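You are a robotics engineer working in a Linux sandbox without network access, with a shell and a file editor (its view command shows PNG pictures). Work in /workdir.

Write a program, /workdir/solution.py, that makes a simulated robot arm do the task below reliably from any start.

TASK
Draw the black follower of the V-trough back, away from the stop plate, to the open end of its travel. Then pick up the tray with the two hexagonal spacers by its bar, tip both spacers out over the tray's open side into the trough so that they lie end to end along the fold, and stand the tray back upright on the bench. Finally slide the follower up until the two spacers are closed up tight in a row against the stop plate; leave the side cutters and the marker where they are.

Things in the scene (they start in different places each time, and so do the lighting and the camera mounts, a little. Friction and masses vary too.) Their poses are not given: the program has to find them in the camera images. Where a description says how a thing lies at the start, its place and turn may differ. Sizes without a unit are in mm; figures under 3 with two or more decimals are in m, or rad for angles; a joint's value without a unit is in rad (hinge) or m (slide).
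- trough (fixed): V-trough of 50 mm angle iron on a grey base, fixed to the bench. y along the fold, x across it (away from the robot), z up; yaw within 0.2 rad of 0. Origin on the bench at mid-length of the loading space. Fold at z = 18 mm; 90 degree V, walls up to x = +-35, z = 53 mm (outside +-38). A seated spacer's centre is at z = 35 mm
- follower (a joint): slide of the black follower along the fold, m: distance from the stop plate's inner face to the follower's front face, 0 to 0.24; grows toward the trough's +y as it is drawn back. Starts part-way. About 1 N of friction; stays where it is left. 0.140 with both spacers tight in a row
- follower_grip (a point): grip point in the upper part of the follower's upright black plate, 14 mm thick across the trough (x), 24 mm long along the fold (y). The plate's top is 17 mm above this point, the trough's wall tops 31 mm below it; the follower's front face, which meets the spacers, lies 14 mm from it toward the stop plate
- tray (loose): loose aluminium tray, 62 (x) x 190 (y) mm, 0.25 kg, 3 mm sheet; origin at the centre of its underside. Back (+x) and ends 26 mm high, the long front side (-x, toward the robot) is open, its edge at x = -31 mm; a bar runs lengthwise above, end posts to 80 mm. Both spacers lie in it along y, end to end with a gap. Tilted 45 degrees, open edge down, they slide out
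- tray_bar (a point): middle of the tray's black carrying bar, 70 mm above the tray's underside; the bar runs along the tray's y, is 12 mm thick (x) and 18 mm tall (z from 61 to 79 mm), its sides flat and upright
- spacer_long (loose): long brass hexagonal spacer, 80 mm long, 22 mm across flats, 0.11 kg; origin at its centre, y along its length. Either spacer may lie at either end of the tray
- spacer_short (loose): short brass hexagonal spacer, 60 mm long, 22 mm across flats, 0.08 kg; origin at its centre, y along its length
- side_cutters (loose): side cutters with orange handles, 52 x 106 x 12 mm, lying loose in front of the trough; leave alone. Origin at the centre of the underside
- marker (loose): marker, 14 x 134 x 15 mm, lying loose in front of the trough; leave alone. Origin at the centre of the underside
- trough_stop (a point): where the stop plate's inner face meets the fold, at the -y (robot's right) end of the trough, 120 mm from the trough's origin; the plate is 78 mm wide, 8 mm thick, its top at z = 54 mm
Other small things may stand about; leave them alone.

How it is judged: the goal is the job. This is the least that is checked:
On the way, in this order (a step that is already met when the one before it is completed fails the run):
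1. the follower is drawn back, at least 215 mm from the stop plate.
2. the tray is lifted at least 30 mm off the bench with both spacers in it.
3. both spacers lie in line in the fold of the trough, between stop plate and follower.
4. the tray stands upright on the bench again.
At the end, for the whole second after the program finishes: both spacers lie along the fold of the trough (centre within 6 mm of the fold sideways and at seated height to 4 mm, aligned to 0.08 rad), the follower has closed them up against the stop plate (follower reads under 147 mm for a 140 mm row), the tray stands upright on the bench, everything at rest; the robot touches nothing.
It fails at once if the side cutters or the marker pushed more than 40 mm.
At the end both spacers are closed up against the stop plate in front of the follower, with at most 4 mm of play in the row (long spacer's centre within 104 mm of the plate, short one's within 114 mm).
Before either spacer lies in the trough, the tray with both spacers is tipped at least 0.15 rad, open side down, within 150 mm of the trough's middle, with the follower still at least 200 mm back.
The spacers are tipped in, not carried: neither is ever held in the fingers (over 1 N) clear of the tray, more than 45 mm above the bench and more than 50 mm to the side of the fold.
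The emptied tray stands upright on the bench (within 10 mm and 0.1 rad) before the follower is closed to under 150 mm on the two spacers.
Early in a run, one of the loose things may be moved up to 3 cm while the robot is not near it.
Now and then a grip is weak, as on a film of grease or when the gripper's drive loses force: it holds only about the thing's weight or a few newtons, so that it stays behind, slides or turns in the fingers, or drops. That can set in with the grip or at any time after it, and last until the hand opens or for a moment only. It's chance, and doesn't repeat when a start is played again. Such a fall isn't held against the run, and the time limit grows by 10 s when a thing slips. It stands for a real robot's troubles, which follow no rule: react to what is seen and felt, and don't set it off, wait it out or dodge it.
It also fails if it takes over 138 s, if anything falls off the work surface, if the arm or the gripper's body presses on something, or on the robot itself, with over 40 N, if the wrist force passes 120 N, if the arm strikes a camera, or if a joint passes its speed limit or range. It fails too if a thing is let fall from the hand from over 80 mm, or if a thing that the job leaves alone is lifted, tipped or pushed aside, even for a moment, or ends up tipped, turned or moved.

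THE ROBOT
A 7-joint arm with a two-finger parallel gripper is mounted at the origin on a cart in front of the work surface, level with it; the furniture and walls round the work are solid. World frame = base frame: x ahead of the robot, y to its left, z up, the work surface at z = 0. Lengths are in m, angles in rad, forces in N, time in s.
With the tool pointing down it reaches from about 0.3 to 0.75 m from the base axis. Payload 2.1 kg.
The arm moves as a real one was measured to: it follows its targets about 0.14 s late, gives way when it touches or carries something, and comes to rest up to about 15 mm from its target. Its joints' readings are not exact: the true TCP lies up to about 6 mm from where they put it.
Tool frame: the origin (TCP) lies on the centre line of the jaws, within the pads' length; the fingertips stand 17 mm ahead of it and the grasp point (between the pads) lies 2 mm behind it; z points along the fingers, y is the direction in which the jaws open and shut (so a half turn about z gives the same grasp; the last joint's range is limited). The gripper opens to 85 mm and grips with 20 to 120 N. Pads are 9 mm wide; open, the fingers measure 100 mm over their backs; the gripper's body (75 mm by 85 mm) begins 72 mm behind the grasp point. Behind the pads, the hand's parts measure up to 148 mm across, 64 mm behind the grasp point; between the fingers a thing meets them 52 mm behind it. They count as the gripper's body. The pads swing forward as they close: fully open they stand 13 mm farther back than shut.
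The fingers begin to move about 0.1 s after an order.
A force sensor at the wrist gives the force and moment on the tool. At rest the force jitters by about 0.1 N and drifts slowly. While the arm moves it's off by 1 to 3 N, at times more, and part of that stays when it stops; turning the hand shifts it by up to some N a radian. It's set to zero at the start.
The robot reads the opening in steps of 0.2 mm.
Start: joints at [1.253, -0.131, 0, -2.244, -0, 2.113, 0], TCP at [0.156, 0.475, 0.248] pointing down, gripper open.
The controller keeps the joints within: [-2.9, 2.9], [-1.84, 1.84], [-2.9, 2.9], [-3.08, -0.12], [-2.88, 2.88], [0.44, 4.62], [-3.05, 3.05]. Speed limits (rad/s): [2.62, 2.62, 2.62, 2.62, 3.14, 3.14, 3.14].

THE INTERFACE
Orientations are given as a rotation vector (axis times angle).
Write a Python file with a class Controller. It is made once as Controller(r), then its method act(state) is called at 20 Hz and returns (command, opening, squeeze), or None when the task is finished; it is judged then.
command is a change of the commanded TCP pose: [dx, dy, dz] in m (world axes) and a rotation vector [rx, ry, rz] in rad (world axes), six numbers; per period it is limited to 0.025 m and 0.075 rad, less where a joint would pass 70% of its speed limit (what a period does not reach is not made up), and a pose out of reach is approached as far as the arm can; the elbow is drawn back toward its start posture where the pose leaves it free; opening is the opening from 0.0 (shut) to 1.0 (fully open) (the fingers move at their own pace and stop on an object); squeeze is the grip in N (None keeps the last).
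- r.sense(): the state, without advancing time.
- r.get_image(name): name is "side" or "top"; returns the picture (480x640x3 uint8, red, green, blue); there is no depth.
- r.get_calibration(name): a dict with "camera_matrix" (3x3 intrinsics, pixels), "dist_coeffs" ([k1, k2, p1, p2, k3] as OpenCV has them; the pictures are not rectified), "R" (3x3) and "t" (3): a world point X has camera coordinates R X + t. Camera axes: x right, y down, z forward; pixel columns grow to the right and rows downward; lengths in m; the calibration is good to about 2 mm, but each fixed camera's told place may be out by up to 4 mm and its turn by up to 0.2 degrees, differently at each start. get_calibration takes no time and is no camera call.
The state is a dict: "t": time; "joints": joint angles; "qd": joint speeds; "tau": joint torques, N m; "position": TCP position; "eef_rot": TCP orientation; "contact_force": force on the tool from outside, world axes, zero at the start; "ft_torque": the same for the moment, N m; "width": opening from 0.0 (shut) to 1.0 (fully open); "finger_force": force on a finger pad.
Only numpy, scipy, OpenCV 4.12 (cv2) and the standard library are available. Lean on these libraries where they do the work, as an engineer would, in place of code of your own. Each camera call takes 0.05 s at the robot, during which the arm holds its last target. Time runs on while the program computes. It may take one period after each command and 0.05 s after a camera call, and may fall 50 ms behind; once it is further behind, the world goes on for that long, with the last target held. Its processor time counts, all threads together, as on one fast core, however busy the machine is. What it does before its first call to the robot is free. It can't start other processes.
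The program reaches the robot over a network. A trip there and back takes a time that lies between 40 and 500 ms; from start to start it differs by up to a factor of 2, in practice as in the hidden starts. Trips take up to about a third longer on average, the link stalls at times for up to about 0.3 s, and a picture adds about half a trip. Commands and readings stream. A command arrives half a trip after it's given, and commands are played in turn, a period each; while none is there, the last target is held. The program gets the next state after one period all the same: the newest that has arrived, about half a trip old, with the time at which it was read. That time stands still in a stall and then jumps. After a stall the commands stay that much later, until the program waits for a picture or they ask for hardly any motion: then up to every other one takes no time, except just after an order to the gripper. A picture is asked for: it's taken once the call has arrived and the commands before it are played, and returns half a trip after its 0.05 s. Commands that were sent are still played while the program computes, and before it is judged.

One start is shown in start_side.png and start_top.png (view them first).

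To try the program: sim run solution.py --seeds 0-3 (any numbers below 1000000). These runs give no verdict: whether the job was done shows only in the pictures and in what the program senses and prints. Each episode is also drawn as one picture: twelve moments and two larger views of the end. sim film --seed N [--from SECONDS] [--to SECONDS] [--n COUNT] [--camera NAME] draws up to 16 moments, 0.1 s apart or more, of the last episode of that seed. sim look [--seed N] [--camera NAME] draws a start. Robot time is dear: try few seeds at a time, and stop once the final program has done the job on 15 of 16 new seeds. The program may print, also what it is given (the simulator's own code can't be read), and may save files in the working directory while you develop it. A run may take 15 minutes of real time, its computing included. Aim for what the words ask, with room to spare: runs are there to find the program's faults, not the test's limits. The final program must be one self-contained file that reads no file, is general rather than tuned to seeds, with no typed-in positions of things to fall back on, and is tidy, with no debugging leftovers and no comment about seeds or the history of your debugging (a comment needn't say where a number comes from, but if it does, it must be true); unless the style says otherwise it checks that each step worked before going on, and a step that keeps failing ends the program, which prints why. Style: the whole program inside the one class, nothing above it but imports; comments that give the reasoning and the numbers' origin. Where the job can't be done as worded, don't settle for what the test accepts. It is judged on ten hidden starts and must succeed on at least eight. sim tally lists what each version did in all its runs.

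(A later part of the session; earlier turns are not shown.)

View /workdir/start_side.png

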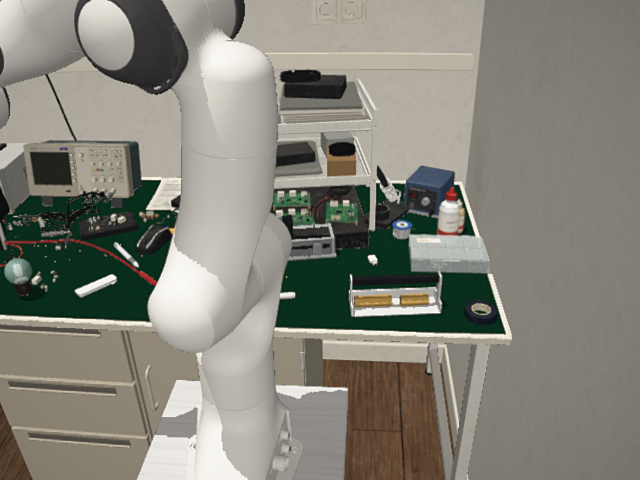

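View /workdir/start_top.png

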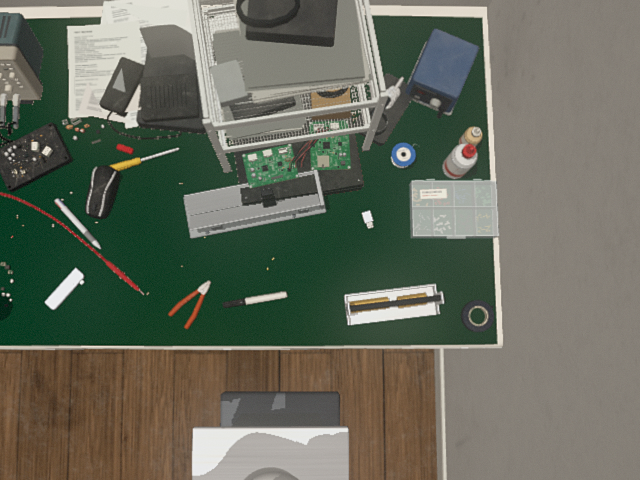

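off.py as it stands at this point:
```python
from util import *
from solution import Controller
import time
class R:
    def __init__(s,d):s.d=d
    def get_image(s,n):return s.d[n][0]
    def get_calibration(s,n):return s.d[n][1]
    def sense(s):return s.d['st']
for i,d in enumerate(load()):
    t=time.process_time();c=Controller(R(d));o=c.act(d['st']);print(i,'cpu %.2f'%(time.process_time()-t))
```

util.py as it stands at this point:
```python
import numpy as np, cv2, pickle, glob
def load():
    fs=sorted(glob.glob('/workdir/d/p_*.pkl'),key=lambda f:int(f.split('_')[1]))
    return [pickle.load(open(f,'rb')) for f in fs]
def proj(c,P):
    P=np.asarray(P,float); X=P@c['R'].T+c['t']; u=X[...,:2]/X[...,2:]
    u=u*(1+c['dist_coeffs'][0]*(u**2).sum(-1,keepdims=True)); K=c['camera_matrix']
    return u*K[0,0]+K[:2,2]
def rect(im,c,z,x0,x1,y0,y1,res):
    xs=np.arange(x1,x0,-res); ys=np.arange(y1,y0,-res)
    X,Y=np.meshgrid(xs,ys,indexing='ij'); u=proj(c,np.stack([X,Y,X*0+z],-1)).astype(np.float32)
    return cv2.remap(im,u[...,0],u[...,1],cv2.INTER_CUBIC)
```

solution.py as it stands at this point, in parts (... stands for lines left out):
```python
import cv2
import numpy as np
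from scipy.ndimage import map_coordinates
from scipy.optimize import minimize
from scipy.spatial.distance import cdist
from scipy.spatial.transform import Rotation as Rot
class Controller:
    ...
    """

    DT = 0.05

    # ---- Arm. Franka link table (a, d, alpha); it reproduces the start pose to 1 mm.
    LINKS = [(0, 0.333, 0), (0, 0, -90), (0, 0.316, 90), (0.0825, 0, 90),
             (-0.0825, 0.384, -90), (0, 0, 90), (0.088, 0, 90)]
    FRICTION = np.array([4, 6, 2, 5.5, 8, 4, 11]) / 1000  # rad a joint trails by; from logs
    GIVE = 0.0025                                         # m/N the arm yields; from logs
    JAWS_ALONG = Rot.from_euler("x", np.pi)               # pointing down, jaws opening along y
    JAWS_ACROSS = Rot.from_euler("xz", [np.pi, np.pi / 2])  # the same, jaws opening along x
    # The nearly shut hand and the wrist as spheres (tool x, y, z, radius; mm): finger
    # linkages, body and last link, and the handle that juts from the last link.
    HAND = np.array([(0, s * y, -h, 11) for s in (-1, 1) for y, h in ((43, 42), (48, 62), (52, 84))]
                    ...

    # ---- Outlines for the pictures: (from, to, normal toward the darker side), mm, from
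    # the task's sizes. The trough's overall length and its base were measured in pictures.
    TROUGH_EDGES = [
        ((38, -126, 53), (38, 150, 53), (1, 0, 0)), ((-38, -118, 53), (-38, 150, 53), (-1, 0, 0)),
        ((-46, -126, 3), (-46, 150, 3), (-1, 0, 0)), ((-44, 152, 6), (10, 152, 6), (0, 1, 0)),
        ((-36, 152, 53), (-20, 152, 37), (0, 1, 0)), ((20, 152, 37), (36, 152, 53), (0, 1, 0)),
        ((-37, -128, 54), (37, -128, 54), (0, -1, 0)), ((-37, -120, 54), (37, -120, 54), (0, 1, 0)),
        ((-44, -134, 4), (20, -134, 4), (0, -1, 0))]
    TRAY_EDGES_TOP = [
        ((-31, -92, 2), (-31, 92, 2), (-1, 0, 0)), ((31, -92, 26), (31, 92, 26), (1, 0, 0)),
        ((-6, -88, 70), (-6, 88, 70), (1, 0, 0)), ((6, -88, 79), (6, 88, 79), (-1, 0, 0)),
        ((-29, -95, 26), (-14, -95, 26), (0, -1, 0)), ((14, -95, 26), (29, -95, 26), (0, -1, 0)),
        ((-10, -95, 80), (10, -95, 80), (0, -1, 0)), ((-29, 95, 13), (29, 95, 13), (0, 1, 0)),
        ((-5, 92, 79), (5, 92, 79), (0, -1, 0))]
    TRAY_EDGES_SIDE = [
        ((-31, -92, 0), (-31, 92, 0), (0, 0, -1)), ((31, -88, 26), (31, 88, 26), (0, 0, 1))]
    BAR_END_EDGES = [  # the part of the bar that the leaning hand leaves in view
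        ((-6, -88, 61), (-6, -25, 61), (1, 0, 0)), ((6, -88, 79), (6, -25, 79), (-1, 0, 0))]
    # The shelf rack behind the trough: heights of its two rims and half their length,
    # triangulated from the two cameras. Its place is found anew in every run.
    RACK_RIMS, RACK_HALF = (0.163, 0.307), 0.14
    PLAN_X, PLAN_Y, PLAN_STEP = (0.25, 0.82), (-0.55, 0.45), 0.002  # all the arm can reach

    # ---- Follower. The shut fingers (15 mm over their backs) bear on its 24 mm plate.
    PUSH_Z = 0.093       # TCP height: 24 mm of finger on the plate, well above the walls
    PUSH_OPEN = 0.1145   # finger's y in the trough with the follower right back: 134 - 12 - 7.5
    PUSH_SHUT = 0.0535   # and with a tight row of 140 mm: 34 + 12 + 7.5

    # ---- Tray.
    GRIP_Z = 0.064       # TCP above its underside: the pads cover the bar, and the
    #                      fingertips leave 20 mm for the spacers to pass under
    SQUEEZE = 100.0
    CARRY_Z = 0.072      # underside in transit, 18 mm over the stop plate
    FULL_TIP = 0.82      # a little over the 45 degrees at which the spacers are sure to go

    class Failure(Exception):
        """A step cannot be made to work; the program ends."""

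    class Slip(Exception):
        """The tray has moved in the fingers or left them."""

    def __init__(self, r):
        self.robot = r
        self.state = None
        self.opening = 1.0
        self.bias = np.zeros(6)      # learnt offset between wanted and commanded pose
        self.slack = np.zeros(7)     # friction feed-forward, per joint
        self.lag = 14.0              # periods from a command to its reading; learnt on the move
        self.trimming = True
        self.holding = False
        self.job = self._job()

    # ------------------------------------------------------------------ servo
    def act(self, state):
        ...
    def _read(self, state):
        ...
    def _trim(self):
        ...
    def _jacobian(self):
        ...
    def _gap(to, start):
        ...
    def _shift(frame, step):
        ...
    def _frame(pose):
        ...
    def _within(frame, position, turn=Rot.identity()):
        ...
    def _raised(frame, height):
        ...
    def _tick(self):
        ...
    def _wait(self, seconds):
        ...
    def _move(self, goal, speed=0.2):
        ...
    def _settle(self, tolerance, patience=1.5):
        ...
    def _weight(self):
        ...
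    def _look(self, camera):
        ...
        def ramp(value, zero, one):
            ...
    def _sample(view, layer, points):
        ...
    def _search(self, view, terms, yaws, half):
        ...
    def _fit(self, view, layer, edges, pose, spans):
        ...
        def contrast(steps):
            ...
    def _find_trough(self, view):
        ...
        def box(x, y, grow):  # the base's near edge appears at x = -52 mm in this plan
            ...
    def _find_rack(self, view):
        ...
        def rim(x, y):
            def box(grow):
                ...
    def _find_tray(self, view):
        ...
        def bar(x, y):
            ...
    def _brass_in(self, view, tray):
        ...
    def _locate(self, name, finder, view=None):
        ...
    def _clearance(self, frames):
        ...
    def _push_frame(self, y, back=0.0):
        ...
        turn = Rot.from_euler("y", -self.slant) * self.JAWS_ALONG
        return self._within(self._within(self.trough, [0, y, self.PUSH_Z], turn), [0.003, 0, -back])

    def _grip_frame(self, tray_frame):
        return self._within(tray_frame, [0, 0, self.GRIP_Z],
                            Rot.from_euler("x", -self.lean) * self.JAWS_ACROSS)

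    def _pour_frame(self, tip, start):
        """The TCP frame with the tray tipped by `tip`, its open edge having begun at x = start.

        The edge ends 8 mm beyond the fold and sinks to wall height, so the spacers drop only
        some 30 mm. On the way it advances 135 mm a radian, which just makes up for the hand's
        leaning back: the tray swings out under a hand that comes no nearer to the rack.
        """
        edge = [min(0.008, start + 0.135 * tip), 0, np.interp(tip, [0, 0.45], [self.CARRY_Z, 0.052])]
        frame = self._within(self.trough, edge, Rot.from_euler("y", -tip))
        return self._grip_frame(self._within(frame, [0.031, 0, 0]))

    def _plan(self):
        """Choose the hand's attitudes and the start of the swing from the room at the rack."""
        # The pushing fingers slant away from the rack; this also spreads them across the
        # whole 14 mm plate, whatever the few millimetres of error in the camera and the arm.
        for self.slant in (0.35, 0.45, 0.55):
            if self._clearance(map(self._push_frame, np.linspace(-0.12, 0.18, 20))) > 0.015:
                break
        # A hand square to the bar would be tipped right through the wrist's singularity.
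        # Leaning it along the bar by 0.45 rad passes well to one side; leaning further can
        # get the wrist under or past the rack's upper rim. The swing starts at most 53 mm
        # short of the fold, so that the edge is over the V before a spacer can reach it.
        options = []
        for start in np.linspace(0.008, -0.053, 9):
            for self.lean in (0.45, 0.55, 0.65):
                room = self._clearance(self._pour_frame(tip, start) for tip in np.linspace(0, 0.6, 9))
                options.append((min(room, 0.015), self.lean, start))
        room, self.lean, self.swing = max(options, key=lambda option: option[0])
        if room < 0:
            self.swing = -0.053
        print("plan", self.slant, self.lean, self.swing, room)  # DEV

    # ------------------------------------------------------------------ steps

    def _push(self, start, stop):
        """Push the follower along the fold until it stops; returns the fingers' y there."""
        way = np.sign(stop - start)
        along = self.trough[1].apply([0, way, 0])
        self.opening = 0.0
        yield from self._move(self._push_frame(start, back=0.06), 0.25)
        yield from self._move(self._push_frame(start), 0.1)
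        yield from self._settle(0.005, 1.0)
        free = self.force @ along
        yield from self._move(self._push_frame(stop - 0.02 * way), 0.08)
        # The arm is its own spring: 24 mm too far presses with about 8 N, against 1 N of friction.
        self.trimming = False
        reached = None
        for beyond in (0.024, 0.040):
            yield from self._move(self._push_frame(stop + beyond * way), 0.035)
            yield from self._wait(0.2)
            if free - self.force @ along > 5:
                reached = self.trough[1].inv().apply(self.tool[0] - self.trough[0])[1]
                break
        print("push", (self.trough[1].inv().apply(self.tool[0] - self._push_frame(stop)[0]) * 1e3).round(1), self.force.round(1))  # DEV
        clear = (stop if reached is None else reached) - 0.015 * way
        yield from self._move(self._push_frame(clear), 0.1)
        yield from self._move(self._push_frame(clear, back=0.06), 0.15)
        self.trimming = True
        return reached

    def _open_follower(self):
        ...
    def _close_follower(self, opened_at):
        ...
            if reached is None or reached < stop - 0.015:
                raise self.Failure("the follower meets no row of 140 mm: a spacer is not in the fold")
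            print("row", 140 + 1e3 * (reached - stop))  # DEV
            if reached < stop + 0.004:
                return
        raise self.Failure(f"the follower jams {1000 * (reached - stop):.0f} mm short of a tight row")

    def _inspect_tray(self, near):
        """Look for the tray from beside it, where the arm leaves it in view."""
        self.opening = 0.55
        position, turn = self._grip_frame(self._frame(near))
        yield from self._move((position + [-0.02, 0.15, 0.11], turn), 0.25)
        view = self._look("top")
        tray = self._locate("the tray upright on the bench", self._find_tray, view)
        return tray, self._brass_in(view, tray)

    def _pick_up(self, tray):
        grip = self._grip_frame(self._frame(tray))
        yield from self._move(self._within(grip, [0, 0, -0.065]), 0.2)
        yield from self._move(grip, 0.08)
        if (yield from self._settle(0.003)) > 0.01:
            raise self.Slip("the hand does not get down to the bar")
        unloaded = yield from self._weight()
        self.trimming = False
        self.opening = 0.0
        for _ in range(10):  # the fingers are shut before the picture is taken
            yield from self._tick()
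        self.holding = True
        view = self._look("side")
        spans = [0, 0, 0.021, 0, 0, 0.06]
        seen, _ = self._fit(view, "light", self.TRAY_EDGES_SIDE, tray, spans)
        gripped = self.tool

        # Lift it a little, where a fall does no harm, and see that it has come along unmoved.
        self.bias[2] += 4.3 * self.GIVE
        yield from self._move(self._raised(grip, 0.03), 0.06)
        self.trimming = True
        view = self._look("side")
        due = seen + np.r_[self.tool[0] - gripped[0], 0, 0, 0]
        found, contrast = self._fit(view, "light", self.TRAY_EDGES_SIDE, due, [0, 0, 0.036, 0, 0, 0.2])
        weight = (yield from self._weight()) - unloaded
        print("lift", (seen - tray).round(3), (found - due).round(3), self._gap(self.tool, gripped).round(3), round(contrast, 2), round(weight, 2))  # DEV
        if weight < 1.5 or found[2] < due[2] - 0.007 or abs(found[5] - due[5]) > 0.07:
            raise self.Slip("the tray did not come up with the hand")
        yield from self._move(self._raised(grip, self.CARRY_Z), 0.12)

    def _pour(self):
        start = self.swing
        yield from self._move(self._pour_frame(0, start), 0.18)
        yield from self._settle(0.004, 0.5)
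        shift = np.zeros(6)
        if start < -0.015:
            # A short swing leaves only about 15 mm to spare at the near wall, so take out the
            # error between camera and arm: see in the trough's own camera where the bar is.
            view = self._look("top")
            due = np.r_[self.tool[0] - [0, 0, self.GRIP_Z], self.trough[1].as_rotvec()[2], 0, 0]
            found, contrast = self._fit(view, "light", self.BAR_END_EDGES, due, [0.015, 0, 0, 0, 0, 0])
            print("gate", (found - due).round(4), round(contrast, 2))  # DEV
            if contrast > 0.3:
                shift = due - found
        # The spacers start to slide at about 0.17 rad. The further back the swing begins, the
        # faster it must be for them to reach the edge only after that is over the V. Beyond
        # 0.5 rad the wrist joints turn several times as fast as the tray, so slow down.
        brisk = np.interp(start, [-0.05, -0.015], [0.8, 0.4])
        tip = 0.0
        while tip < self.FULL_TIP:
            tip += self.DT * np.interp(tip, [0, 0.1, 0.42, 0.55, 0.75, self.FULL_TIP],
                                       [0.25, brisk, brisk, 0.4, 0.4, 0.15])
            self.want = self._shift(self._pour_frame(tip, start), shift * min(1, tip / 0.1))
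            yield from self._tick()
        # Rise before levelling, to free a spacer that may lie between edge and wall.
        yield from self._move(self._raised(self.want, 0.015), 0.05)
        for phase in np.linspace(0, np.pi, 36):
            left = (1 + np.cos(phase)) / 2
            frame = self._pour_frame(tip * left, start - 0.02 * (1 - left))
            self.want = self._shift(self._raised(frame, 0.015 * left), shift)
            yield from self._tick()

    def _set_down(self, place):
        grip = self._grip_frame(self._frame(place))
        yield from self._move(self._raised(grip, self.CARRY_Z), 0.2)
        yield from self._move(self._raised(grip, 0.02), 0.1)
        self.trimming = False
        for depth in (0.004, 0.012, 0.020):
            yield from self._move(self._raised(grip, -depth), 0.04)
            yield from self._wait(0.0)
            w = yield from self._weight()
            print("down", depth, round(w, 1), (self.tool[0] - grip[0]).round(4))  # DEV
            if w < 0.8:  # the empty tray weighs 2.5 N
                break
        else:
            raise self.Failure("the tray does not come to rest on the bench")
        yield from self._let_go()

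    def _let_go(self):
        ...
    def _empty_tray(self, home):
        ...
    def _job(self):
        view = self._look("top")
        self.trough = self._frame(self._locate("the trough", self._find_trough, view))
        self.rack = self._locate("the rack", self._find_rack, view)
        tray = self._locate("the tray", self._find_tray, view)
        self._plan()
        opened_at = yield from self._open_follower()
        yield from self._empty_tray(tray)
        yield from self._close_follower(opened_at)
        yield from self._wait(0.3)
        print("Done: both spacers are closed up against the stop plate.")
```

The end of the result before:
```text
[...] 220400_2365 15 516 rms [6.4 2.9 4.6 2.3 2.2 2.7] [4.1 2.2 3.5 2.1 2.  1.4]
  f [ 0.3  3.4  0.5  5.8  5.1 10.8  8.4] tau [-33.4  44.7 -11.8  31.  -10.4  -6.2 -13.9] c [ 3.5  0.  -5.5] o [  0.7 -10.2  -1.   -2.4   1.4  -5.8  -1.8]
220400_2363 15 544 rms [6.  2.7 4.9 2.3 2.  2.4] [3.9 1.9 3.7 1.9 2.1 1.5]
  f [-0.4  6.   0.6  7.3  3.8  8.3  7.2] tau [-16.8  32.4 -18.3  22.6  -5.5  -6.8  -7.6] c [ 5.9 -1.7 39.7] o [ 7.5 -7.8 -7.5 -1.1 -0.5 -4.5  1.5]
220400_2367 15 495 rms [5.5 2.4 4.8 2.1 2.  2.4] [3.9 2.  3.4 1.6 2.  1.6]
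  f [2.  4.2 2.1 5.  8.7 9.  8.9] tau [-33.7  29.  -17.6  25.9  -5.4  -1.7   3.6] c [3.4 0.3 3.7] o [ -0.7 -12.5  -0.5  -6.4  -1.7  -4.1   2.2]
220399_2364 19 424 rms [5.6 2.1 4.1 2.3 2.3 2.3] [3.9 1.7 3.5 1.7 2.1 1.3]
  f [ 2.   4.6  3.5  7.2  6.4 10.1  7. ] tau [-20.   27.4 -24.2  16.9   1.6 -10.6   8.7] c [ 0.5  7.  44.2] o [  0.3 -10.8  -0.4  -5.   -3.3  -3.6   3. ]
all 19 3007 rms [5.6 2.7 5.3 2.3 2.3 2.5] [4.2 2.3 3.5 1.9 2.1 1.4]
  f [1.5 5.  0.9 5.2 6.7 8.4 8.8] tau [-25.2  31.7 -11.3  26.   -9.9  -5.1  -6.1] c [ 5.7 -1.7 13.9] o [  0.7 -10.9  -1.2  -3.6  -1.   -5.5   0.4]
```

```bash
cd /workdir; python3 - <<'E'
s=open('solution.py').read()
def rep(a,b,new):
    global s
    i=s.index(a);j=s.index(b,i);s=s[:i]+new+s[j:]
def sub(a,b):
    global s
    assert a in s,a
    s=s.replace(a,b)
sub("[4, 6, 2, 5.5, 8, 4, 11]","[2, 5, 1, 5, 7, 8, 9]")
rep("    # ---- Follower.","    # ---- Tray.",'''    # ---- Follower. Its plate is 24 mm long, centred 14 mm behind its front face.
    PUSH_Z = 0.093         # TCP height: 24 mm of finger on the plate, well above the walls
    PLATE_OPEN = 0.134     # y of the plate's centre in the trough, right back: -120 + 240 + 14
    CLOSING_TRAVEL = 0.1   # from there to a tight row: 240 - 140

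''')
rep("    def _pour_frame","    def _plan",'''    def _pour_frame(self, tip, swing):
        """The TCP frame with the tray tipped by `tip` over the trough.

        The open edge ends 8 mm beyond the fold and sinks to wall height, so the spacers drop
        only some 30 mm. Where the rack leaves no room for an upright hand there, the edge
        starts `swing` nearer the robot and swings out under the hand as that leans back.
        """
        edge = [0.008 - swing * max(0, 1 - tip / 0.5) ** 1.5, 0,
                np.interp(tip, [0, 0.45], [self.CARRY_Z, 0.052])]
        frame = self._within(self.trough, edge, Rot.from_euler("y", -tip))
        return self._grip_frame(self._within(frame, [0.031, 0, 0]))

''')
rep("        # get the wrist under or past","        print(\"plan\"",'''        # get the wrist under or past the rack's upper rim. Take the least swing and lean that
        # leave 15 mm of room, or else the lean that leaves most with the longest swing.
        for self.swing in np.linspace(0, self.MAX_SWING, 9):
            rooms = {}
            for self.lean in (0.45, 0.55, 0.65):
                frames = (self._pour_frame(tip, self.swing) for tip in np.linspace(0, 0.6, 9))
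                rooms[self.lean] = min(self._clearance(frames), 0.015)
            self.lean = max(rooms, key=rooms.get)
            if rooms[self.lean] == 0.015:
                break
        room = rooms[self.lean]  # DEV
''')
sub('''sure to go
''','''sure to go
    MAX_SWING = 0.085    # puts the edge over the fold by 0.37 rad, when the first spacer leaves
''')
rep("    def _push(self","    def _inspect_tray",'''    def _reach_in(self, y, opening):
        self.opening = opening
        yield from self._move(self._push_frame(y, back=0.06), 0.25)
        yield from self._settle(0.006, 1.0)
        yield from self._move(self._push_frame(y), 0.1)
        yield from self._wait(0.1)

    def _back_out(self, y):
        yield from self._move(self._push_frame(y), 0.1)
        yield from self._move(self._push_frame(y, back=0.06), 0.15)

    def _push(self, stop, way):
        """Push along the fold (way = +-1) to about y = stop; returns the TCP's y at a hard stop."""
        along = self.trough[1].apply([0, way, 0])
        yield from self._move(self._push_frame(stop - 0.015 * way), 0.08)
        # The arm is its own spring: 20 mm too far presses with about 8 N, against the
        # follower's 1 N of friction and up to 3 N of error in the sensor.
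        self.trimming = False
        reached = None
        for beyond in (0.020, 0.036):
            yield from self._move(self._push_frame(stop + beyond * way), 0.035)
            yield from self._wait(0.2)
            if -self.force @ along > 6:
                reached = self.trough[1].inv().apply(self.tool[0] - self.trough[0])[1]
                break
        print("push", (self.trough[1].inv().apply(self.tool[0] - self._push_frame(stop)[0]) * 1e3).round(1), self.force.round(1), self.state["width"])  # DEV
        yield from self._move(self._push_frame((stop if reached is None else reached) - 0.01 * way), 0.1)
        self.trimming = True
        return reached

    def _open_follower(self):
        """Sweep the whole fold with shut fingers, from above the stop plate.

        So it doesn't matter where the follower starts: black among black clutter, it can't
        always be seen. Returns the y of the plate's centre as the arm has felt it.
        """
        offset = 0.012 + 0.013  # half the plate, and the back of a finger at the plate's top
        for _ in range(3):
            yield from self._reach_in(-0.12, 0.0)
            reached = yield from self._push(self.PLATE_OPEN - offset, 1)
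            yield from self._back_out(self.PLATE_OPEN - offset - 0.02 if reached is None else reached - 0.015)
            if reached is not None and abs(reached + offset - self.PLATE_OPEN) < 0.015:
                return reached + offset
        raise self.Failure("the follower does not come to the end of its travel")

    def _close_follower(self, plate):
        """Straddle the plate, feel the open end once more, and push the row tight.

        Both stops are felt with the flat pads, so the travel between them gives the row's
        length free of the errors of camera and arm, also where clutter hides the spacers.
        """
        opening = 0.7
        play = opening * 0.085 - 0.024
        yield from self._reach_in(plate, opening)
        opened = yield from self._push(plate + play / 2, 1)
        if opened is None:
            raise self.Failure("the fingers have missed the follower")
        tight = opened - play - self.CLOSING_TRAVEL
        for _ in range(3):
            reached = yield from self._push(tight, -1)
            print("row", reached and 140 + 1e3 * (reached - tight))  # DEV
            if reached is None or reached < tight + 0.004:
                break
        yield from self._back_out((tight - 0.036 if reached is None else reached) + play / 2)
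        if reached is None or reached < tight - 0.01:
            raise self.Failure("the follower meets no row of 140 mm: a spacer is not in the fold")
        if reached >= tight + 0.004:
            raise self.Failure(f"the follower jams {1000 * (reached - tight):.0f} mm short of a tight row")

''')
sub("self._settle(0.003)","self._settle(0.0035)")
sub('''        self.trimming = True
        view = self._look("side")
        due''','''        self.trimming = True
        for _ in range(5):  # the arm is 0.14 s late
            yield from self._tick()
        view = self._look("side")
        due''')
sub("due[2] - 0.007","due[2] - 0.008")
sub('''        start = self.swing
        yield from self._move(self._pour_frame(0, start), 0.18)''','''        yield from self._move(self._pour_frame(0, self.swing), 0.18)''')
sub("if start < -0.015:","if self.swing > 0.035:")
sub("A short swing","A long swing")
rep("        brisk = ","        # Rise before",'''        brisk = np.interp(self.swing, [0.03, 0.075], [0.4, 0.8])
        tip = 0.0
        while tip < self.FULL_TIP:
            rate = np.interp(tip, [0, 0.1, 0.42, 0.55, 0.75, self.FULL_TIP],
                             [0.15, brisk, brisk, 0.4, 0.4, 0.15])
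            tip += rate * self.DT
            # In the logs the wrist outruns the big joints, which carries the tray too far out.
            lead = np.r_[self.trough[1].apply([-0.018 * rate, 0, 0]), 0, 0, 0]
            self.want = self._shift(self._pour_frame(tip, self.swing), (shift + lead) * min(1, tip / 0.1))
            yield from self._tick()
''')
sub("start - 0.02 * (1 - left))","self.swing + 0.02)")
sub('''        yield from self._move(self._raised(grip, 0.02), 0.1)
''','''        yield from self._move(self._raised(grip, 0.015), 0.1)
        yield from self._settle(0.004, 1.0)
''')
sub("opened_at = yield","plate = yield");sub("_close_follower(opened_at)","_close_follower(plate)")
open('solution.py','w').write(s)
E
python3 off.py | grep plan | paste - - - - -
python3 - <<'E' >/dev/null
from solution import *
from util import *
D=load();A=[]
class R:
    def __init__(s,d):s.d=d
    def get_image(s,n):return s.d[n][0]
    def get_calibration(s,n):return s.d[n][1]
    def sense(s):return s.d['st']
for i in range(20):
    c=Controller(R(D[i]));w=c._look('top');q=c._find_trough(w)
    x,y=np.meshgrid(np.arange(.05,-.065,-.00033),np.r_[np.arange(.17,.13,-.00033),np.arange(-.105,-.15,-.00033)],indexing='ij')
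    P=Rot.from_euler('z',q[3]).apply(np.c_[x.ravel(),y.ravel(),x.ravel()*0+.053])+[q[0],q[1],0]
    uv=proj(w['camera'],P).reshape(*x.shape,2).astype(np.float32)
    im=cv2.remap(D[i]['top'][0],uv[...,0],uv[...,1],cv2.INTER_CUBIC)[...,::-1].copy()
    for yy in(.152,-.12,-.128): im[::3,np.argmin(abs(y[0]-yy))]=(0,0,255)
    A.append(im)
cv2.imwrite('/tmp/a.png',np.vstack([np.hstack(A[i:i+7]+[A[0]*0]*(i==14)) for i in(0,7,14)]))
E
```

View /tmp/a.png

```text
plan 0.35 0.45 0.085 -0.0030008544614020874	plan 0.35 0.55 0.0 0.015	plan 0.35 0.45 0.0 0.015	plan 0.35 0.45 0.085 0.014874999429382661	plan 0.35 0.45 0.0 0.015
plan 0.35 0.45 0.02125 0.015	plan 0.35 0.45 0.0 0.015	plan 0.35 0.45 0.0 0.015	plan 0.35 0.45 0.0 0.015	plan 0.35 0.65 0.031875 0.015
plan 0.35 0.45 0.085 0.008502557958288092	plan 0.35 0.45 0.0 0.015	plan 0.35 0.45 0.0 0.015	plan 0.35 0.45 0.031875 0.015	plan 0.35 0.45 0.085 0.00548450354557314
plan 0.35 0.45 0.0 0.015	plan 0.35 0.45 0.0 0.015	plan 0.35 0.45 0.0 0.015	plan 0.35 0.45 0.0 0.015	plan 0.35 0.45 0.0 0.015
```

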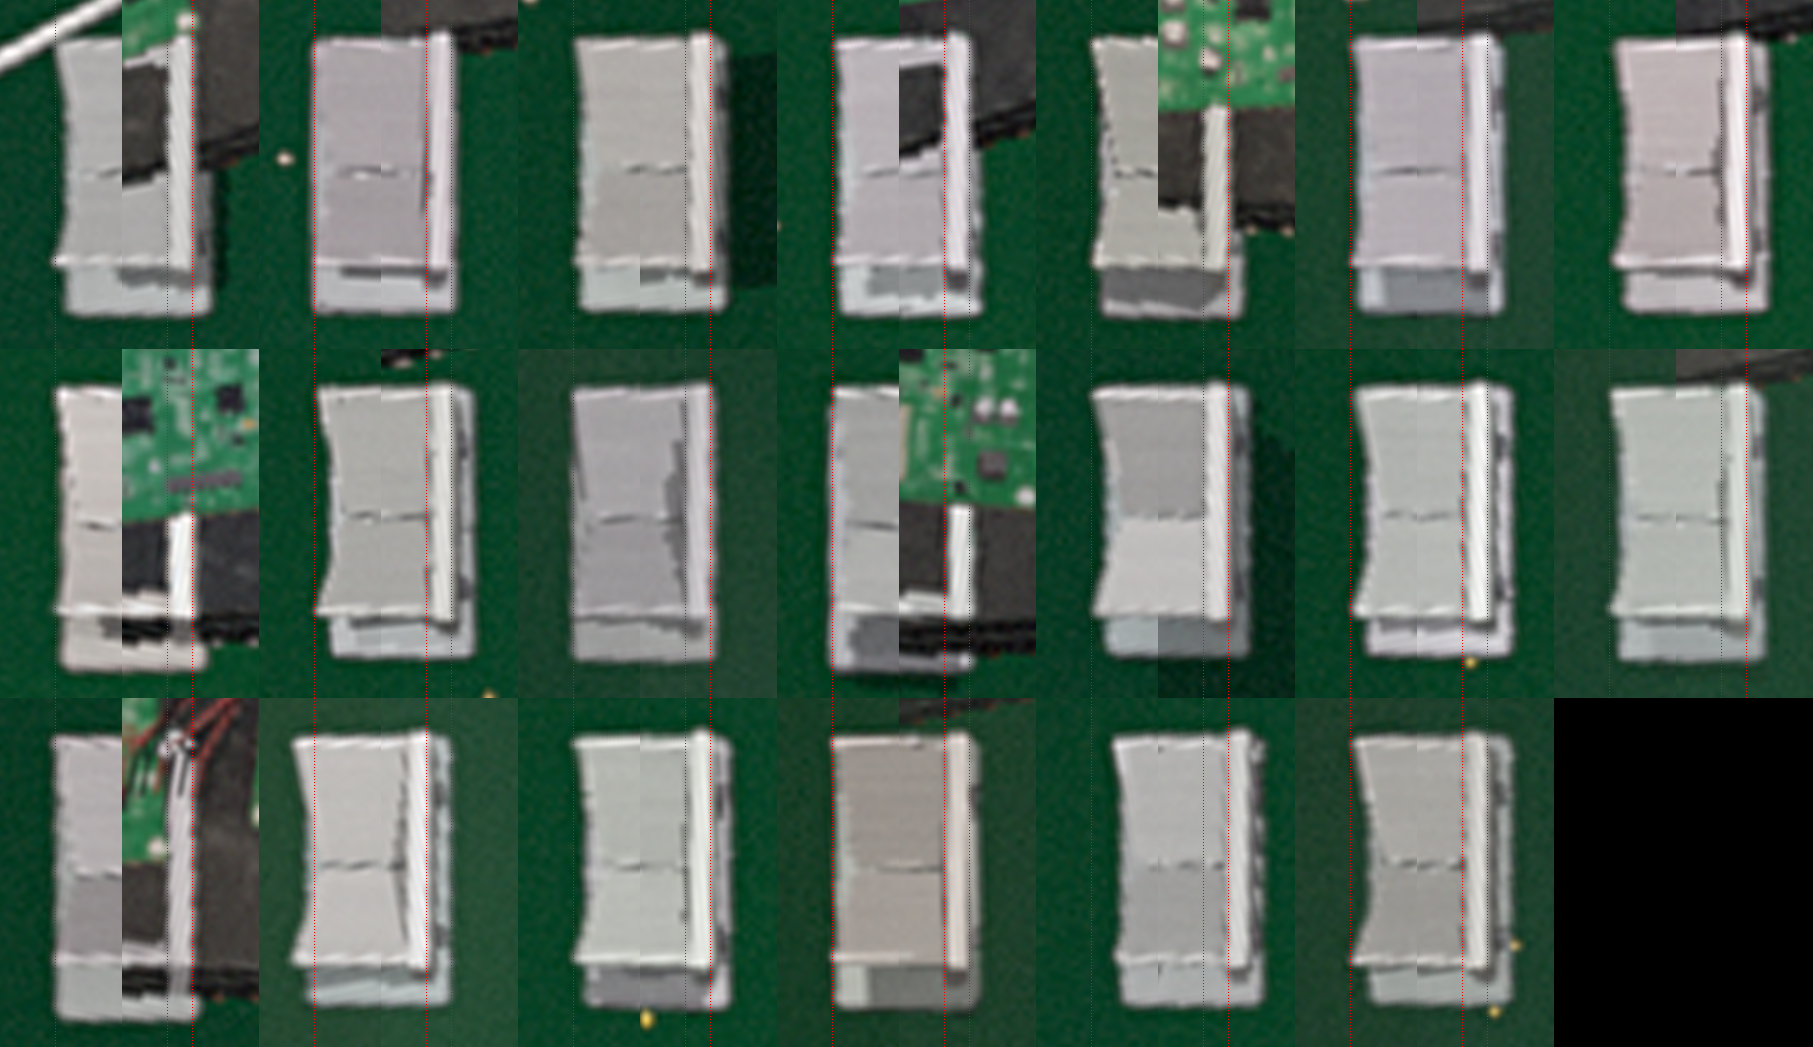

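```bash
cd /workdir; python3 - <<'E'
s=open('solution.py').read()
def sub(a,b):
    global s
    assert a in s,a
    s=s.replace(a,b)
sub("        ((-37, -128, 54), (37, -128, 54), (0, -1, 0)), ((-37, -120, 54), (37, -120, 54), (0, 1, 0)),\n","")
sub("def _plan(self):","def _plan(self, tray):");sub("self._plan()","self._plan(tray)")
sub("frames = (self._pour_frame(tip, self.swing) for tip in np.linspace(0, 0.6, 9))\n","""frames = [self._pour_frame(tip, self.swing) for tip in np.linspace(0, 0.6, 9)]
                carry = self._gap(self._raised(self._grip_frame(self._frame(tray)), self.CARRY_Z), frames[0])
                frames += [self._shift(frames[0], part * carry) for part in (0.05, 0.1, 0.2, 0.3)]
""")
open('solution.py','w').write(s)
E
python3 off.py | grep -E "plan|trough" | paste - - | cat -n; cat solution.py wrap.txt > dev.py; time sim run dev.py --seeds 100-107
```

```text
     1	trough [ 0.649   0.0777  0.     -0.1959  0.      0.    ] 0.57	plan 0.35 0.45 0.085 -0.003645692227808245
     2	trough [ 0.5895 -0.0044  0.      0.0342  0.      0.    ] 0.67	plan 0.35 0.55 0.0 0.015
     3	trough [ 0.5747  0.0316  0.     -0.1636  0.      0.    ] 0.65	plan 0.35 0.65 0.0 0.015
     4	trough [ 0.6404  0.0106  0.     -0.1711  0.      0.    ] 0.53	plan 0.45 0.45 0.085 0.012587008105067996
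     5	trough [0.6028 0.1473 0.     0.1784 0.     0.    ] 0.64	plan 0.35 0.45 0.0 0.015
     6	trough [ 0.5899  0.0359  0.     -0.0475  0.      0.    ] 0.57	plan 0.35 0.45 0.02125 0.015
     7	trough [ 0.584   0.1096  0.     -0.0879  0.      0.    ] 0.66	plan 0.35 0.45 0.0 0.015
     8	trough [0.638  0.1212 0.     0.1141 0.     0.    ] 0.63	plan 0.35 0.45 0.031875 0.015
     9	trough [ 0.572   0.1285  0.     -0.1075  0.      0.    ] 0.71	plan 0.35 0.45 0.0 0.015
    10	trough [ 0.5852 -0.0199  0.     -0.1415  0.      0.    ] 0.61	plan 0.35 0.65 0.031875 0.015
    11	trough [ 0.6696 -0.015   0.      0.1093  0.      0.    ] 0.42	plan 0.35 0.45 0.085 0.008606140524857562
    12	trough [ 0.535   0.0934  0.     -0.1869  0.      0.    ] 0.59	plan 0.35 0.45 0.0 0.015
    13	trough [ 0.5386  0.1205  0.     -0.1308  0.      0.    ] 0.68	plan 0.35 0.45 0.0 0.015
    14	trough [ 0.5961  0.0509  0.     -0.0964  0.      0.    ] 0.62	plan 0.35 0.45 0.031875 0.015
    15	trough [0.6436 0.0678 0.     0.1468 0.     0.    ] 0.55	plan 0.35 0.45 0.085 0.0046374782852312245
    16	trough [ 0.5512  0.0925  0.     -0.1799  0.      0.    ] 0.65	plan 0.35 0.45 0.0 0.015
    17	trough [ 0.5518  0.0939  0.     -0.0588  0.      0.    ] 0.65	plan 0.35 0.45 0.0 0.015
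    18	trough [ 0.5781  0.0329  0.     -0.0524  0.      0.    ] 0.55	plan 0.35 0.45 0.0 0.015
    19	trough [ 0.5443  0.0366  0.     -0.167   0.      0.    ] 0.57	plan 0.35 0.45 0.0 0.015
    20	trough [ 0.5464  0.1296  0.     -0.1729  0.      0.    ] 0.6	plan 0.35 0.45 0.0 0.015
seed 100: ran (61.4 s, 0.91 s of it while the program computed)
  peaks (forces smoothed over 0.04 s; joint_speed as a share of its limit): {'wrist_N': 8.57, 'joint_speed': 0.42}
  printed:
    log 220817_2551
    trough [ 0.6102  0.0614  0.     -0.1819  0.      0.    ] 0.5
    rack [ 0.706 -0.06   0.     0.15   0.     0.   ] 0.75
    tray [ 0.3872 -0.2244  0.      0.0379  0.      0.    ] 0.65 0.14200000000000002
    plan 0.35 0.45 0.053125000000000006 0.015
      settle 5.1 7 12 [ 5. -1. -2. -5.  3.  1.] [ 2. -0.  0. -3.  0. 14.]
    push [ 1.5 -2.2 -1.2] [-4.  -6.7  2.3] -0.0
    tray [ 0.3871 -0.2244  0.      0.0375  0.      0.    ] 0.65 0.14200000000000002
      settle 21.3 27 11 [ 0. -1. -3.  1. -1.  2.] [ 2. -3. -2. -5. -3. -5.]
    lift [ 0.     0.    -0.004  0.     0.    -0.004] [ 0.     0.     0.001  0.     0.    -0.   ] [ 0.001 -0.     0.023  0.002  0.015 -0.006] 0.62 4.33
      settle 29.0 9 12 [ 4.  5.  1.  7. 13. 16.] [ 4. -2. 12. -6. -4.  2.]
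    gate [-0.0057  0.      0.      0.      0.      0.    ] 0.53
      settle 38.6 19 13 [ 2. -3.  0. -6.  2. -0.] [  9.  -7.   7. -14. -16.  -2.]
    down 0.004 1.7 [ 0.0042 -0.0018  0.0013]
    down 0.012 -4.0 [ 0.0061 -0.0033  0.0011]
    tray [ 0.3896 -0.2284  0.      0.0545  0.      0.    ] 0.69 0.0
      settle 48.4 0 12 [  2.   3.   2.   5. -16. -28.] [  2.  -4.   1. -12.   5.  14.]
    push [-1.1  0.3 -0.4] [-3.4 -5.6  2.1] 0.699344262295082
    push [ 0.6 -1.3  0.1] [ 1.8  6.1 -1.3] 0.699344262295082
    row 138.74482794728448
    Done: both spacers are closed up against the stop plate.
seed 101: ran (60.73 s, 0.45 s of it while the program computed)
  peaks (forces smoothed over 0.04 s; joint_speed as a share of its limit): {'wrist_N': 10.64, 'joint_speed': 0.51}
  printed:
    log 220817_2553
    trough [0.5976 0.031  0.     0.0368 0.     0.    ] 0.65
    rack [ 0.708 -0.054  0.     0.15   0.     0.   ] 0.82
    tray [ 0.4711 -0.1985  0.      0.442   0.      0.    ] 0.73 0.14400000000000002
    plan 0.35 0.45 0.02125 0.015
      settle 5.2 12 13 [  3.  -5.  -1.  -6.   4. -14.] [ 2. -2. -0. -4.  2. -3.]
    push [-7.4 -1.9 -1.6] [ 4.  -7.6 -1.9] -0.0
    tray [ 0.4711 -0.1986  0.      0.4417  0.      0.    ] 0.73 0.14400000000000002
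      settle 22.0 29 12 [ 1. -2. -3. -0. -1. -1.] [ 2. -4. -1. -1. -6. -4.]
    lift [ 0.     0.     0.003  0.     0.    -0.004] [0.    0.    0.001 0.    0.    0.01 ] [ 0.002 -0.002  0.021  0.004  0.012 -0.007] 0.61 5.28
      settle 29.1 9 12 [ 5.  3.  1.  2. 11.  4.] [  4.  -2.  14.  -7. -12.   1.]
      settle 37.5 10 14 [ 1. -3. -2. -6.  8.  0.] [  6.  -4.   5.  -6. -13.  -1.]
    down 0.004 1.6 [0.0019 0.0018 0.0007]
    down 0.012 -3.8 [0.0034 0.001  0.0006]
    tray [ 0.4751 -0.1973  0.      0.459   0.      0.    ] 0.76 0.0
      settle 47.8 0 13 [  1.   1.   0.  -1. -14. -15.] [ 3. -2.  0. -8.  2.  4.]
    push [-1.  -0.7 -1.1] [ 0.1 -6.9  1.8] 0.699344262295082
    push [ 3.7 -1.4 -2.7] [ 5.7  7.2 -5.4] 0.699344262295082
    row 138.60131615868866
    Done: both spacers are closed up against the stop plate.
seed 102: ran (60.1 s, 0.54 s of it while the program computed)
  peaks (forces smoothed over 0.04 s; joint_speed as a share of its limit): {'wrist_N': 8.33, 'joint_speed': 0.47}
  printed:
    log 220817_2555
    trough [ 0.5419  0.0257  0.     -0.0807  0.      0.    ] 0.56
    rack [ 0.712 -0.052  0.     0.15   0.     0.   ] 0.73
    tray [ 0.4683 -0.2888  0.      0.164   0.      0.    ] 0.67 0.14200000000000002
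    plan 0.35 0.45 0.0 0.015
      settle 4.6 6 11 [ 5. -2. -3. -0.  3. -9.] [ 1. -1. -0. -4.  2.  3.]
    push [-5.4 -4.3  0.7] [-2.7 -6.6  3.5] -0.0
    tray [ 0.4683 -0.2889  0.      0.1642  0.      0.    ] 0.67 0.14200000000000002
      settle 21.2 28 14 [ 1. -2. -3. -0. -0. -0.] [ 2. -5.  0. -6. -6. -5.]
    lift [ 0.     0.    -0.002  0.     0.    -0.004] [ 0.     0.    -0.001  0.     0.    -0.004] [ 0.002 -0.003  0.025 -0.005  0.005 -0.007] 0.43 4.04
      settle 28.4 8 12 [ 3.  2. -0. -0.  6.  5.] [ 5. -1. 11. -6. -6. -5.]
      settle 37.6 19 12 [ 2. -3. -1. -6.  3. -3.] [  9.  -7.   9. -15. -19.  -3.]
    down 0.004 2.0 [0.0056 0.0008 0.0017]
    down 0.012 -2.5 [0.0067 0.0001 0.0012]
    tray [ 0.479  -0.2886  0.      0.1798  0.      0.    ] 0.7 0.0
      settle 47.3 0 11 [  4.   1.   2.   1. -13.  -5.] [ 6. -0.  3. -0. -4. -4.]
    push [-1.7 -0.9 -0.4] [-1.7 -7.8  1.9] 0.699344262295082
    push [ 1.2 -1.3 -1.4] [ 3.6  5.8 -4.2] 0.699344262295082
    row 138.69458855667
    Done: both spacers are closed up against the stop plate.
seed 103: ran (39.48 s, 0.33 s of it while the program computed)
  peaks (forces smoothed over 0.04 s; joint_speed as a share of its limit): {'wrist_N': 14.72, 'joint_speed': 0.35}
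  printed:
    log 220817_2556
    trough [0.5848 0.0937 0.     0.1431 0.     0.    ] 0.62
    rack [ 0.708 -0.048  0.     0.15   0.     0.   ] 0.82
    tray [ 0.4439 -0.301   0.      0.1697  0.      0.    ] 0.61 0.14200000000000002
    plan 0.35 0.45 0.0 0.015
      settle 4.8 0 16 [ 4.  2. -1. -1.  2. -1.] [ 1.  0.  0. -1. -1.  3.]
    push [ -1.8 -16.   -2.7] [  6.8 -12.1  -3. ] -0.0
      settle 16.8 19 17 [ 6. -1. -3. -4. 10. -7.] [2. 1. 2. 6. 8. 3.]
    push [ -3.9 -15.2  -0.5] [  6.1 -12.   -2.9] -0.0
      settle 28.8 19 16 [ 5. -1. -3. -6.  9.  0.] [2. 0. 3. 5. 8. 5.]
    push [ -4.2 -15.3  -0.8] [  5.8 -12.3  -3.2] -0.0
    Stopped at 37.6 s: the follower does not come to the end of its travel
seed 104: ran (64.22 s, 0.61 s of it while the program computed)
  peaks (forces smoothed over 0.04 s; joint_speed as a share of its limit): {'wrist_N': 13.08, 'joint_speed': 0.41}
  printed:
    log 220913_2584
    trough [ 0.5881  0.0766  0.     -0.148   0.      0.    ] 0.67
    rack [ 0.702 -0.054  0.     0.15   0.     0.   ] 0.71
    tray [ 0.4199 -0.2745  0.     -0.0007  0.      0.    ] 0.7 0.146
    plan 0.35 0.45 0.031875 0.015
      settle 4.8 6 12 [ 5.  0. -3. -6.  4.  8.] [ 2. -0.  0. -4.  0. 15.]
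    push [ 0.   0.9 -0.4] [ -5.6 -11.    4.4] -0.0
    tray [ 0.4199 -0.2745  0.     -0.0007  0.      0.    ] 0.7 0.146
      settle 22.6 25 13 [ 1. -1. -3.  1. -3.  2.] [ 3. -4. -1. -7. -2. -5.]
    lift [ 0.     0.    -0.003  0.     0.    -0.008] [ 0.     0.    -0.001  0.     0.     0.003] [ 0.001 -0.002  0.024 -0.002  0.011 -0.009] 0.64 4.9
      settle 30.3 9 13 [ 3.  4.  1.  4. 10. 15.] [ 4. -1. 12. -6. -4.  1.]
      settle 39.8 19 13 [ 3. -4. -1. -8.  3. -3.] [  9.  -8.   8. -17. -16.  -3.]
    down 0.004 2.0 [ 0.0044 -0.0017  0.0015]
    down 0.012 -3.3 [ 0.0059 -0.0025  0.0015]
    tray [ 0.4197 -0.2773  0.      0.0175  0.      0.    ] 0.71 0.0
      settle 49.5 0 12 [  2.   1.   0.   0. -11. -14.] [ 3. -3.  1. -7.  0.  1.]
    push [-0.5 -1.1 -0.6] [-2.5 -6.7  2. ] 0.699344262295082
    push [ 0.6 -1.9 -0.2] [ 4.1 11.6 -3. ] 0.699344262295082
    row 138.11929248432799
    Done: both spacers are closed up against the stop plate.
seed 105: ran (63.1 s, 0.49 s of it while the program computed)
  peaks (forces smoothed over 0.04 s; joint_speed as a share of its limit): {'wrist_N': 13.37, 'joint_speed': 0.39}
  printed:
    log 220992_2592
    trough [ 0.6195  0.1191  0.     -0.      0.      0.    ] 0.62
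    rack [ 0.71  -0.048  0.     0.15   0.     0.   ] 0.83
    tray [ 0.4523 -0.2248  0.      0.1089  0.      0.    ] 0.6 0.14
    plan 0.35 0.55 0.02125 0.015
      settle 4.5 3 12 [ 5.  2. -2. -1.  3. -3.] [ 2.  1.  1.  2. -2.  3.]
    push [ -1.5 -13.4   1.2] [ -2.9 -12.6   5. ] -0.0
    tray [ 0.4523 -0.2247  0.      0.1093  0.      0.    ] 0.6 0.14
      settle 21.1 29 13 [ 1. -1. -3.  1. -0.  0.] [ 3. -3. -1. -5. -6. -3.]
    lift [ 0.     0.    -0.001  0.     0.     0.002] [0.    0.    0.    0.    0.    0.003] [ 0.003 -0.001  0.023  0.     0.005 -0.006] 0.49 4.38
      settle 29.1 9 14 [ 3.  4.  1.  3. 13. 19.] [  4.  -2.  13. -10.  -2.   6.]
      settle 38.6 19 13 [ 3. -3. -2. -7.  0. -3.] [ 10.  -6.   7. -16. -18.  -3.]
    down 0.004 1.7 [ 0.0055 -0.002   0.0021]
    down 0.012 -2.1 [ 0.0069 -0.0021  0.0008]
    tray [ 0.4614 -0.2343  0.      0.1232  0.      0.    ] 0.72 0.0
      settle 48.4 0 12 [  2.   5.   1.   7. -17. -24.] [  2.  -4.   1. -15.   4.  12.]
    push [-0.4 -0.8 -0.8] [-0.7 -6.9  1.6] 0.699344262295082
    push [ 0.9 -1.5 -0.6] [ 2.5 11.8 -2.8] 0.699344262295082
    row 138.45373258309968
    Done: both spacers are closed up against the stop plate.
seed 106: ran (66.7 s, 0.48 s of it while the program computed)
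  peaks (forces smoothed over 0.04 s; joint_speed as a share of its limit): {'wrist_N': 16.76, 'joint_speed': 0.49}
  printed:
    log 221002_2600
    trough [ 0.6598 -0.0244  0.     -0.0126  0.      0.    ] 0.4
    rack [ 0.704 -0.058  0.     0.15   0.     0.   ] 0.64
    tray [ 0.4699 -0.2454  0.     -0.0385  0.      0.    ] 0.71 0.14400000000000002
    plan 0.45 0.55 0.085 0.005254361781942319
      settle 5.5 0 18 [ 4. -0. -0.  6.  6. -5.] [ 1.  0. -0.  7.  2.  3.]
    push [-2.4  0.6 -2. ] [ 3.8 -6.8 -0.1] -0.0
    tray [ 0.4699 -0.2453  0.     -0.0386  0.      0.    ] 0.7 0.14400000000000002
      settle 23.1 28 17 [-1. -1. -3.  1. -2.  2.] [ 2. -5. -0. -8. -4. -6.]
    lift [ 0.     0.     0.     0.     0.    -0.003] [ 0.     0.    -0.001  0.     0.    -0.004] [-0.    -0.003  0.022 -0.006  0.007 -0.008] 0.39 5.02
      settle 31.1 9 17 [ 5.  1.  0. -3.  5.  5.] [ 5. -2. 13. -8. -8. -1.]
    gate [-0.0068  0.      0.      0.      0.      0.    ] 0.51
      settle 40.5 19 17 [ 2. -2.  3. -6. -6. -1.] [  4.  -3.  10.  -9. -21.  -1.]
    down 0.004 1.8 [0.0002 0.0025 0.0024]
    down 0.012 -2.0 [0.0012 0.002  0.0014]
    tray [ 0.4659 -0.243   0.     -0.024   0.      0.    ] 0.72 0.0
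      settle 50.9 0 15 [  5.   2.   2.  -1. -27.  -8.] [  2.  -4.   1. -15.   9.  12.]
    push [-1.2 -0.6 -0.8] [ 0.1 -6.9  1.6] 0.699344262295082
    push [ 5.4 -1.9 -3.3] [ 9.5 11.5 -6. ] 0.699344262295082
    row 138.08956460340795
    Done: both spacers are closed up against the stop plate.
seed 107: ran (60.83 s, 0.56 s of it while the program computed)
  peaks (forces smoothed over 0.04 s; joint_speed as a share of its limit): {'wrist_N': 10.23, 'joint_speed': 0.57}
  printed:
    log 221013_2608
    trough [0.5924 0.004  0.     0.0948 0.     0.    ] 0.58
    rack [ 0.708 -0.056  0.     0.15   0.     0.   ] 0.76
    tray [ 0.4052 -0.2745  0.     -0.1013  0.      0.    ] 0.72 0.14200000000000002
    plan 0.35 0.45 0.0 0.015
      settle 4.9 0 15 [ 5. -1. -1.  2.  4. -5.] [ 0. -0.  0.  0.  2.  4.]
    push [-1.8  1.1  0.7] [ 3.5 -5.9  0.1] -0.0
    tray [ 0.4053 -0.2745  0.     -0.1015  0.      0.    ] 0.72 0.14200000000000002
      settle 21.0 28 12 [ 0. -1. -3.  0. -2.  2.] [ 2. -4. -2. -6. -3. -5.]
    lift [ 0.     0.     0.     0.     0.    -0.002] [ 0.     0.    -0.001  0.     0.     0.003] [ 0.001 -0.002  0.024 -0.002  0.008 -0.008] 0.67 4.68
      settle 28.7 9 13 [ 5.  4.  1.  2. 11. 20.] [ 5. -2. 12. -7. -4.  4.]
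      settle 38.2 19 15 [ 4. -5.  0. -9. -2. -2.] [  7.  -6.   8. -16. -18.  -3.]
    down 0.004 2.1 [ 0.0032 -0.001   0.0015]
    down 0.012 -1.9 [ 0.0041 -0.0015  0.0004]
    tray [ 0.4091 -0.2758  0.     -0.0878  0.      0.    ] 0.74 0.0
      settle 47.8 0 12 [  3.   1.  -1.  -1.  -6. -15.] [ 2. -2.  1. -8.  4.  7.]
    push [-0.5 -0.8 -0.9] [ 0.7 -7.   0.2] 0.699344262295082
    push [ 4.5 -1.5 -2.8] [ 4.7  7.7 -5.5] 0.699344262295082
    row 138.52678795175552
    Done: both spacers are closed up against the stop plate.
seed 100 drawn, picture: /workdir/pics/film_35_100.png
seed 101 drawn, picture: /workdir/pics/film_35_101.png
seed 102 drawn, picture: /workdir/pics/film_35_102.png
seed 103 drawn, picture: /workdir/pics/film_35_103.png
seed 104 drawn, picture: /workdir/pics/film_35_104.png
seed 105 drawn, picture: /workdir/pics/film_35_105.png
seed 106 drawn, picture: /workdir/pics/film_35_106.png
seed 107 drawn, picture: /workdir/pics/film_35_107.png
8 run

real	7m3.045s
user	0m0.062s
sys	0m0.012s
```

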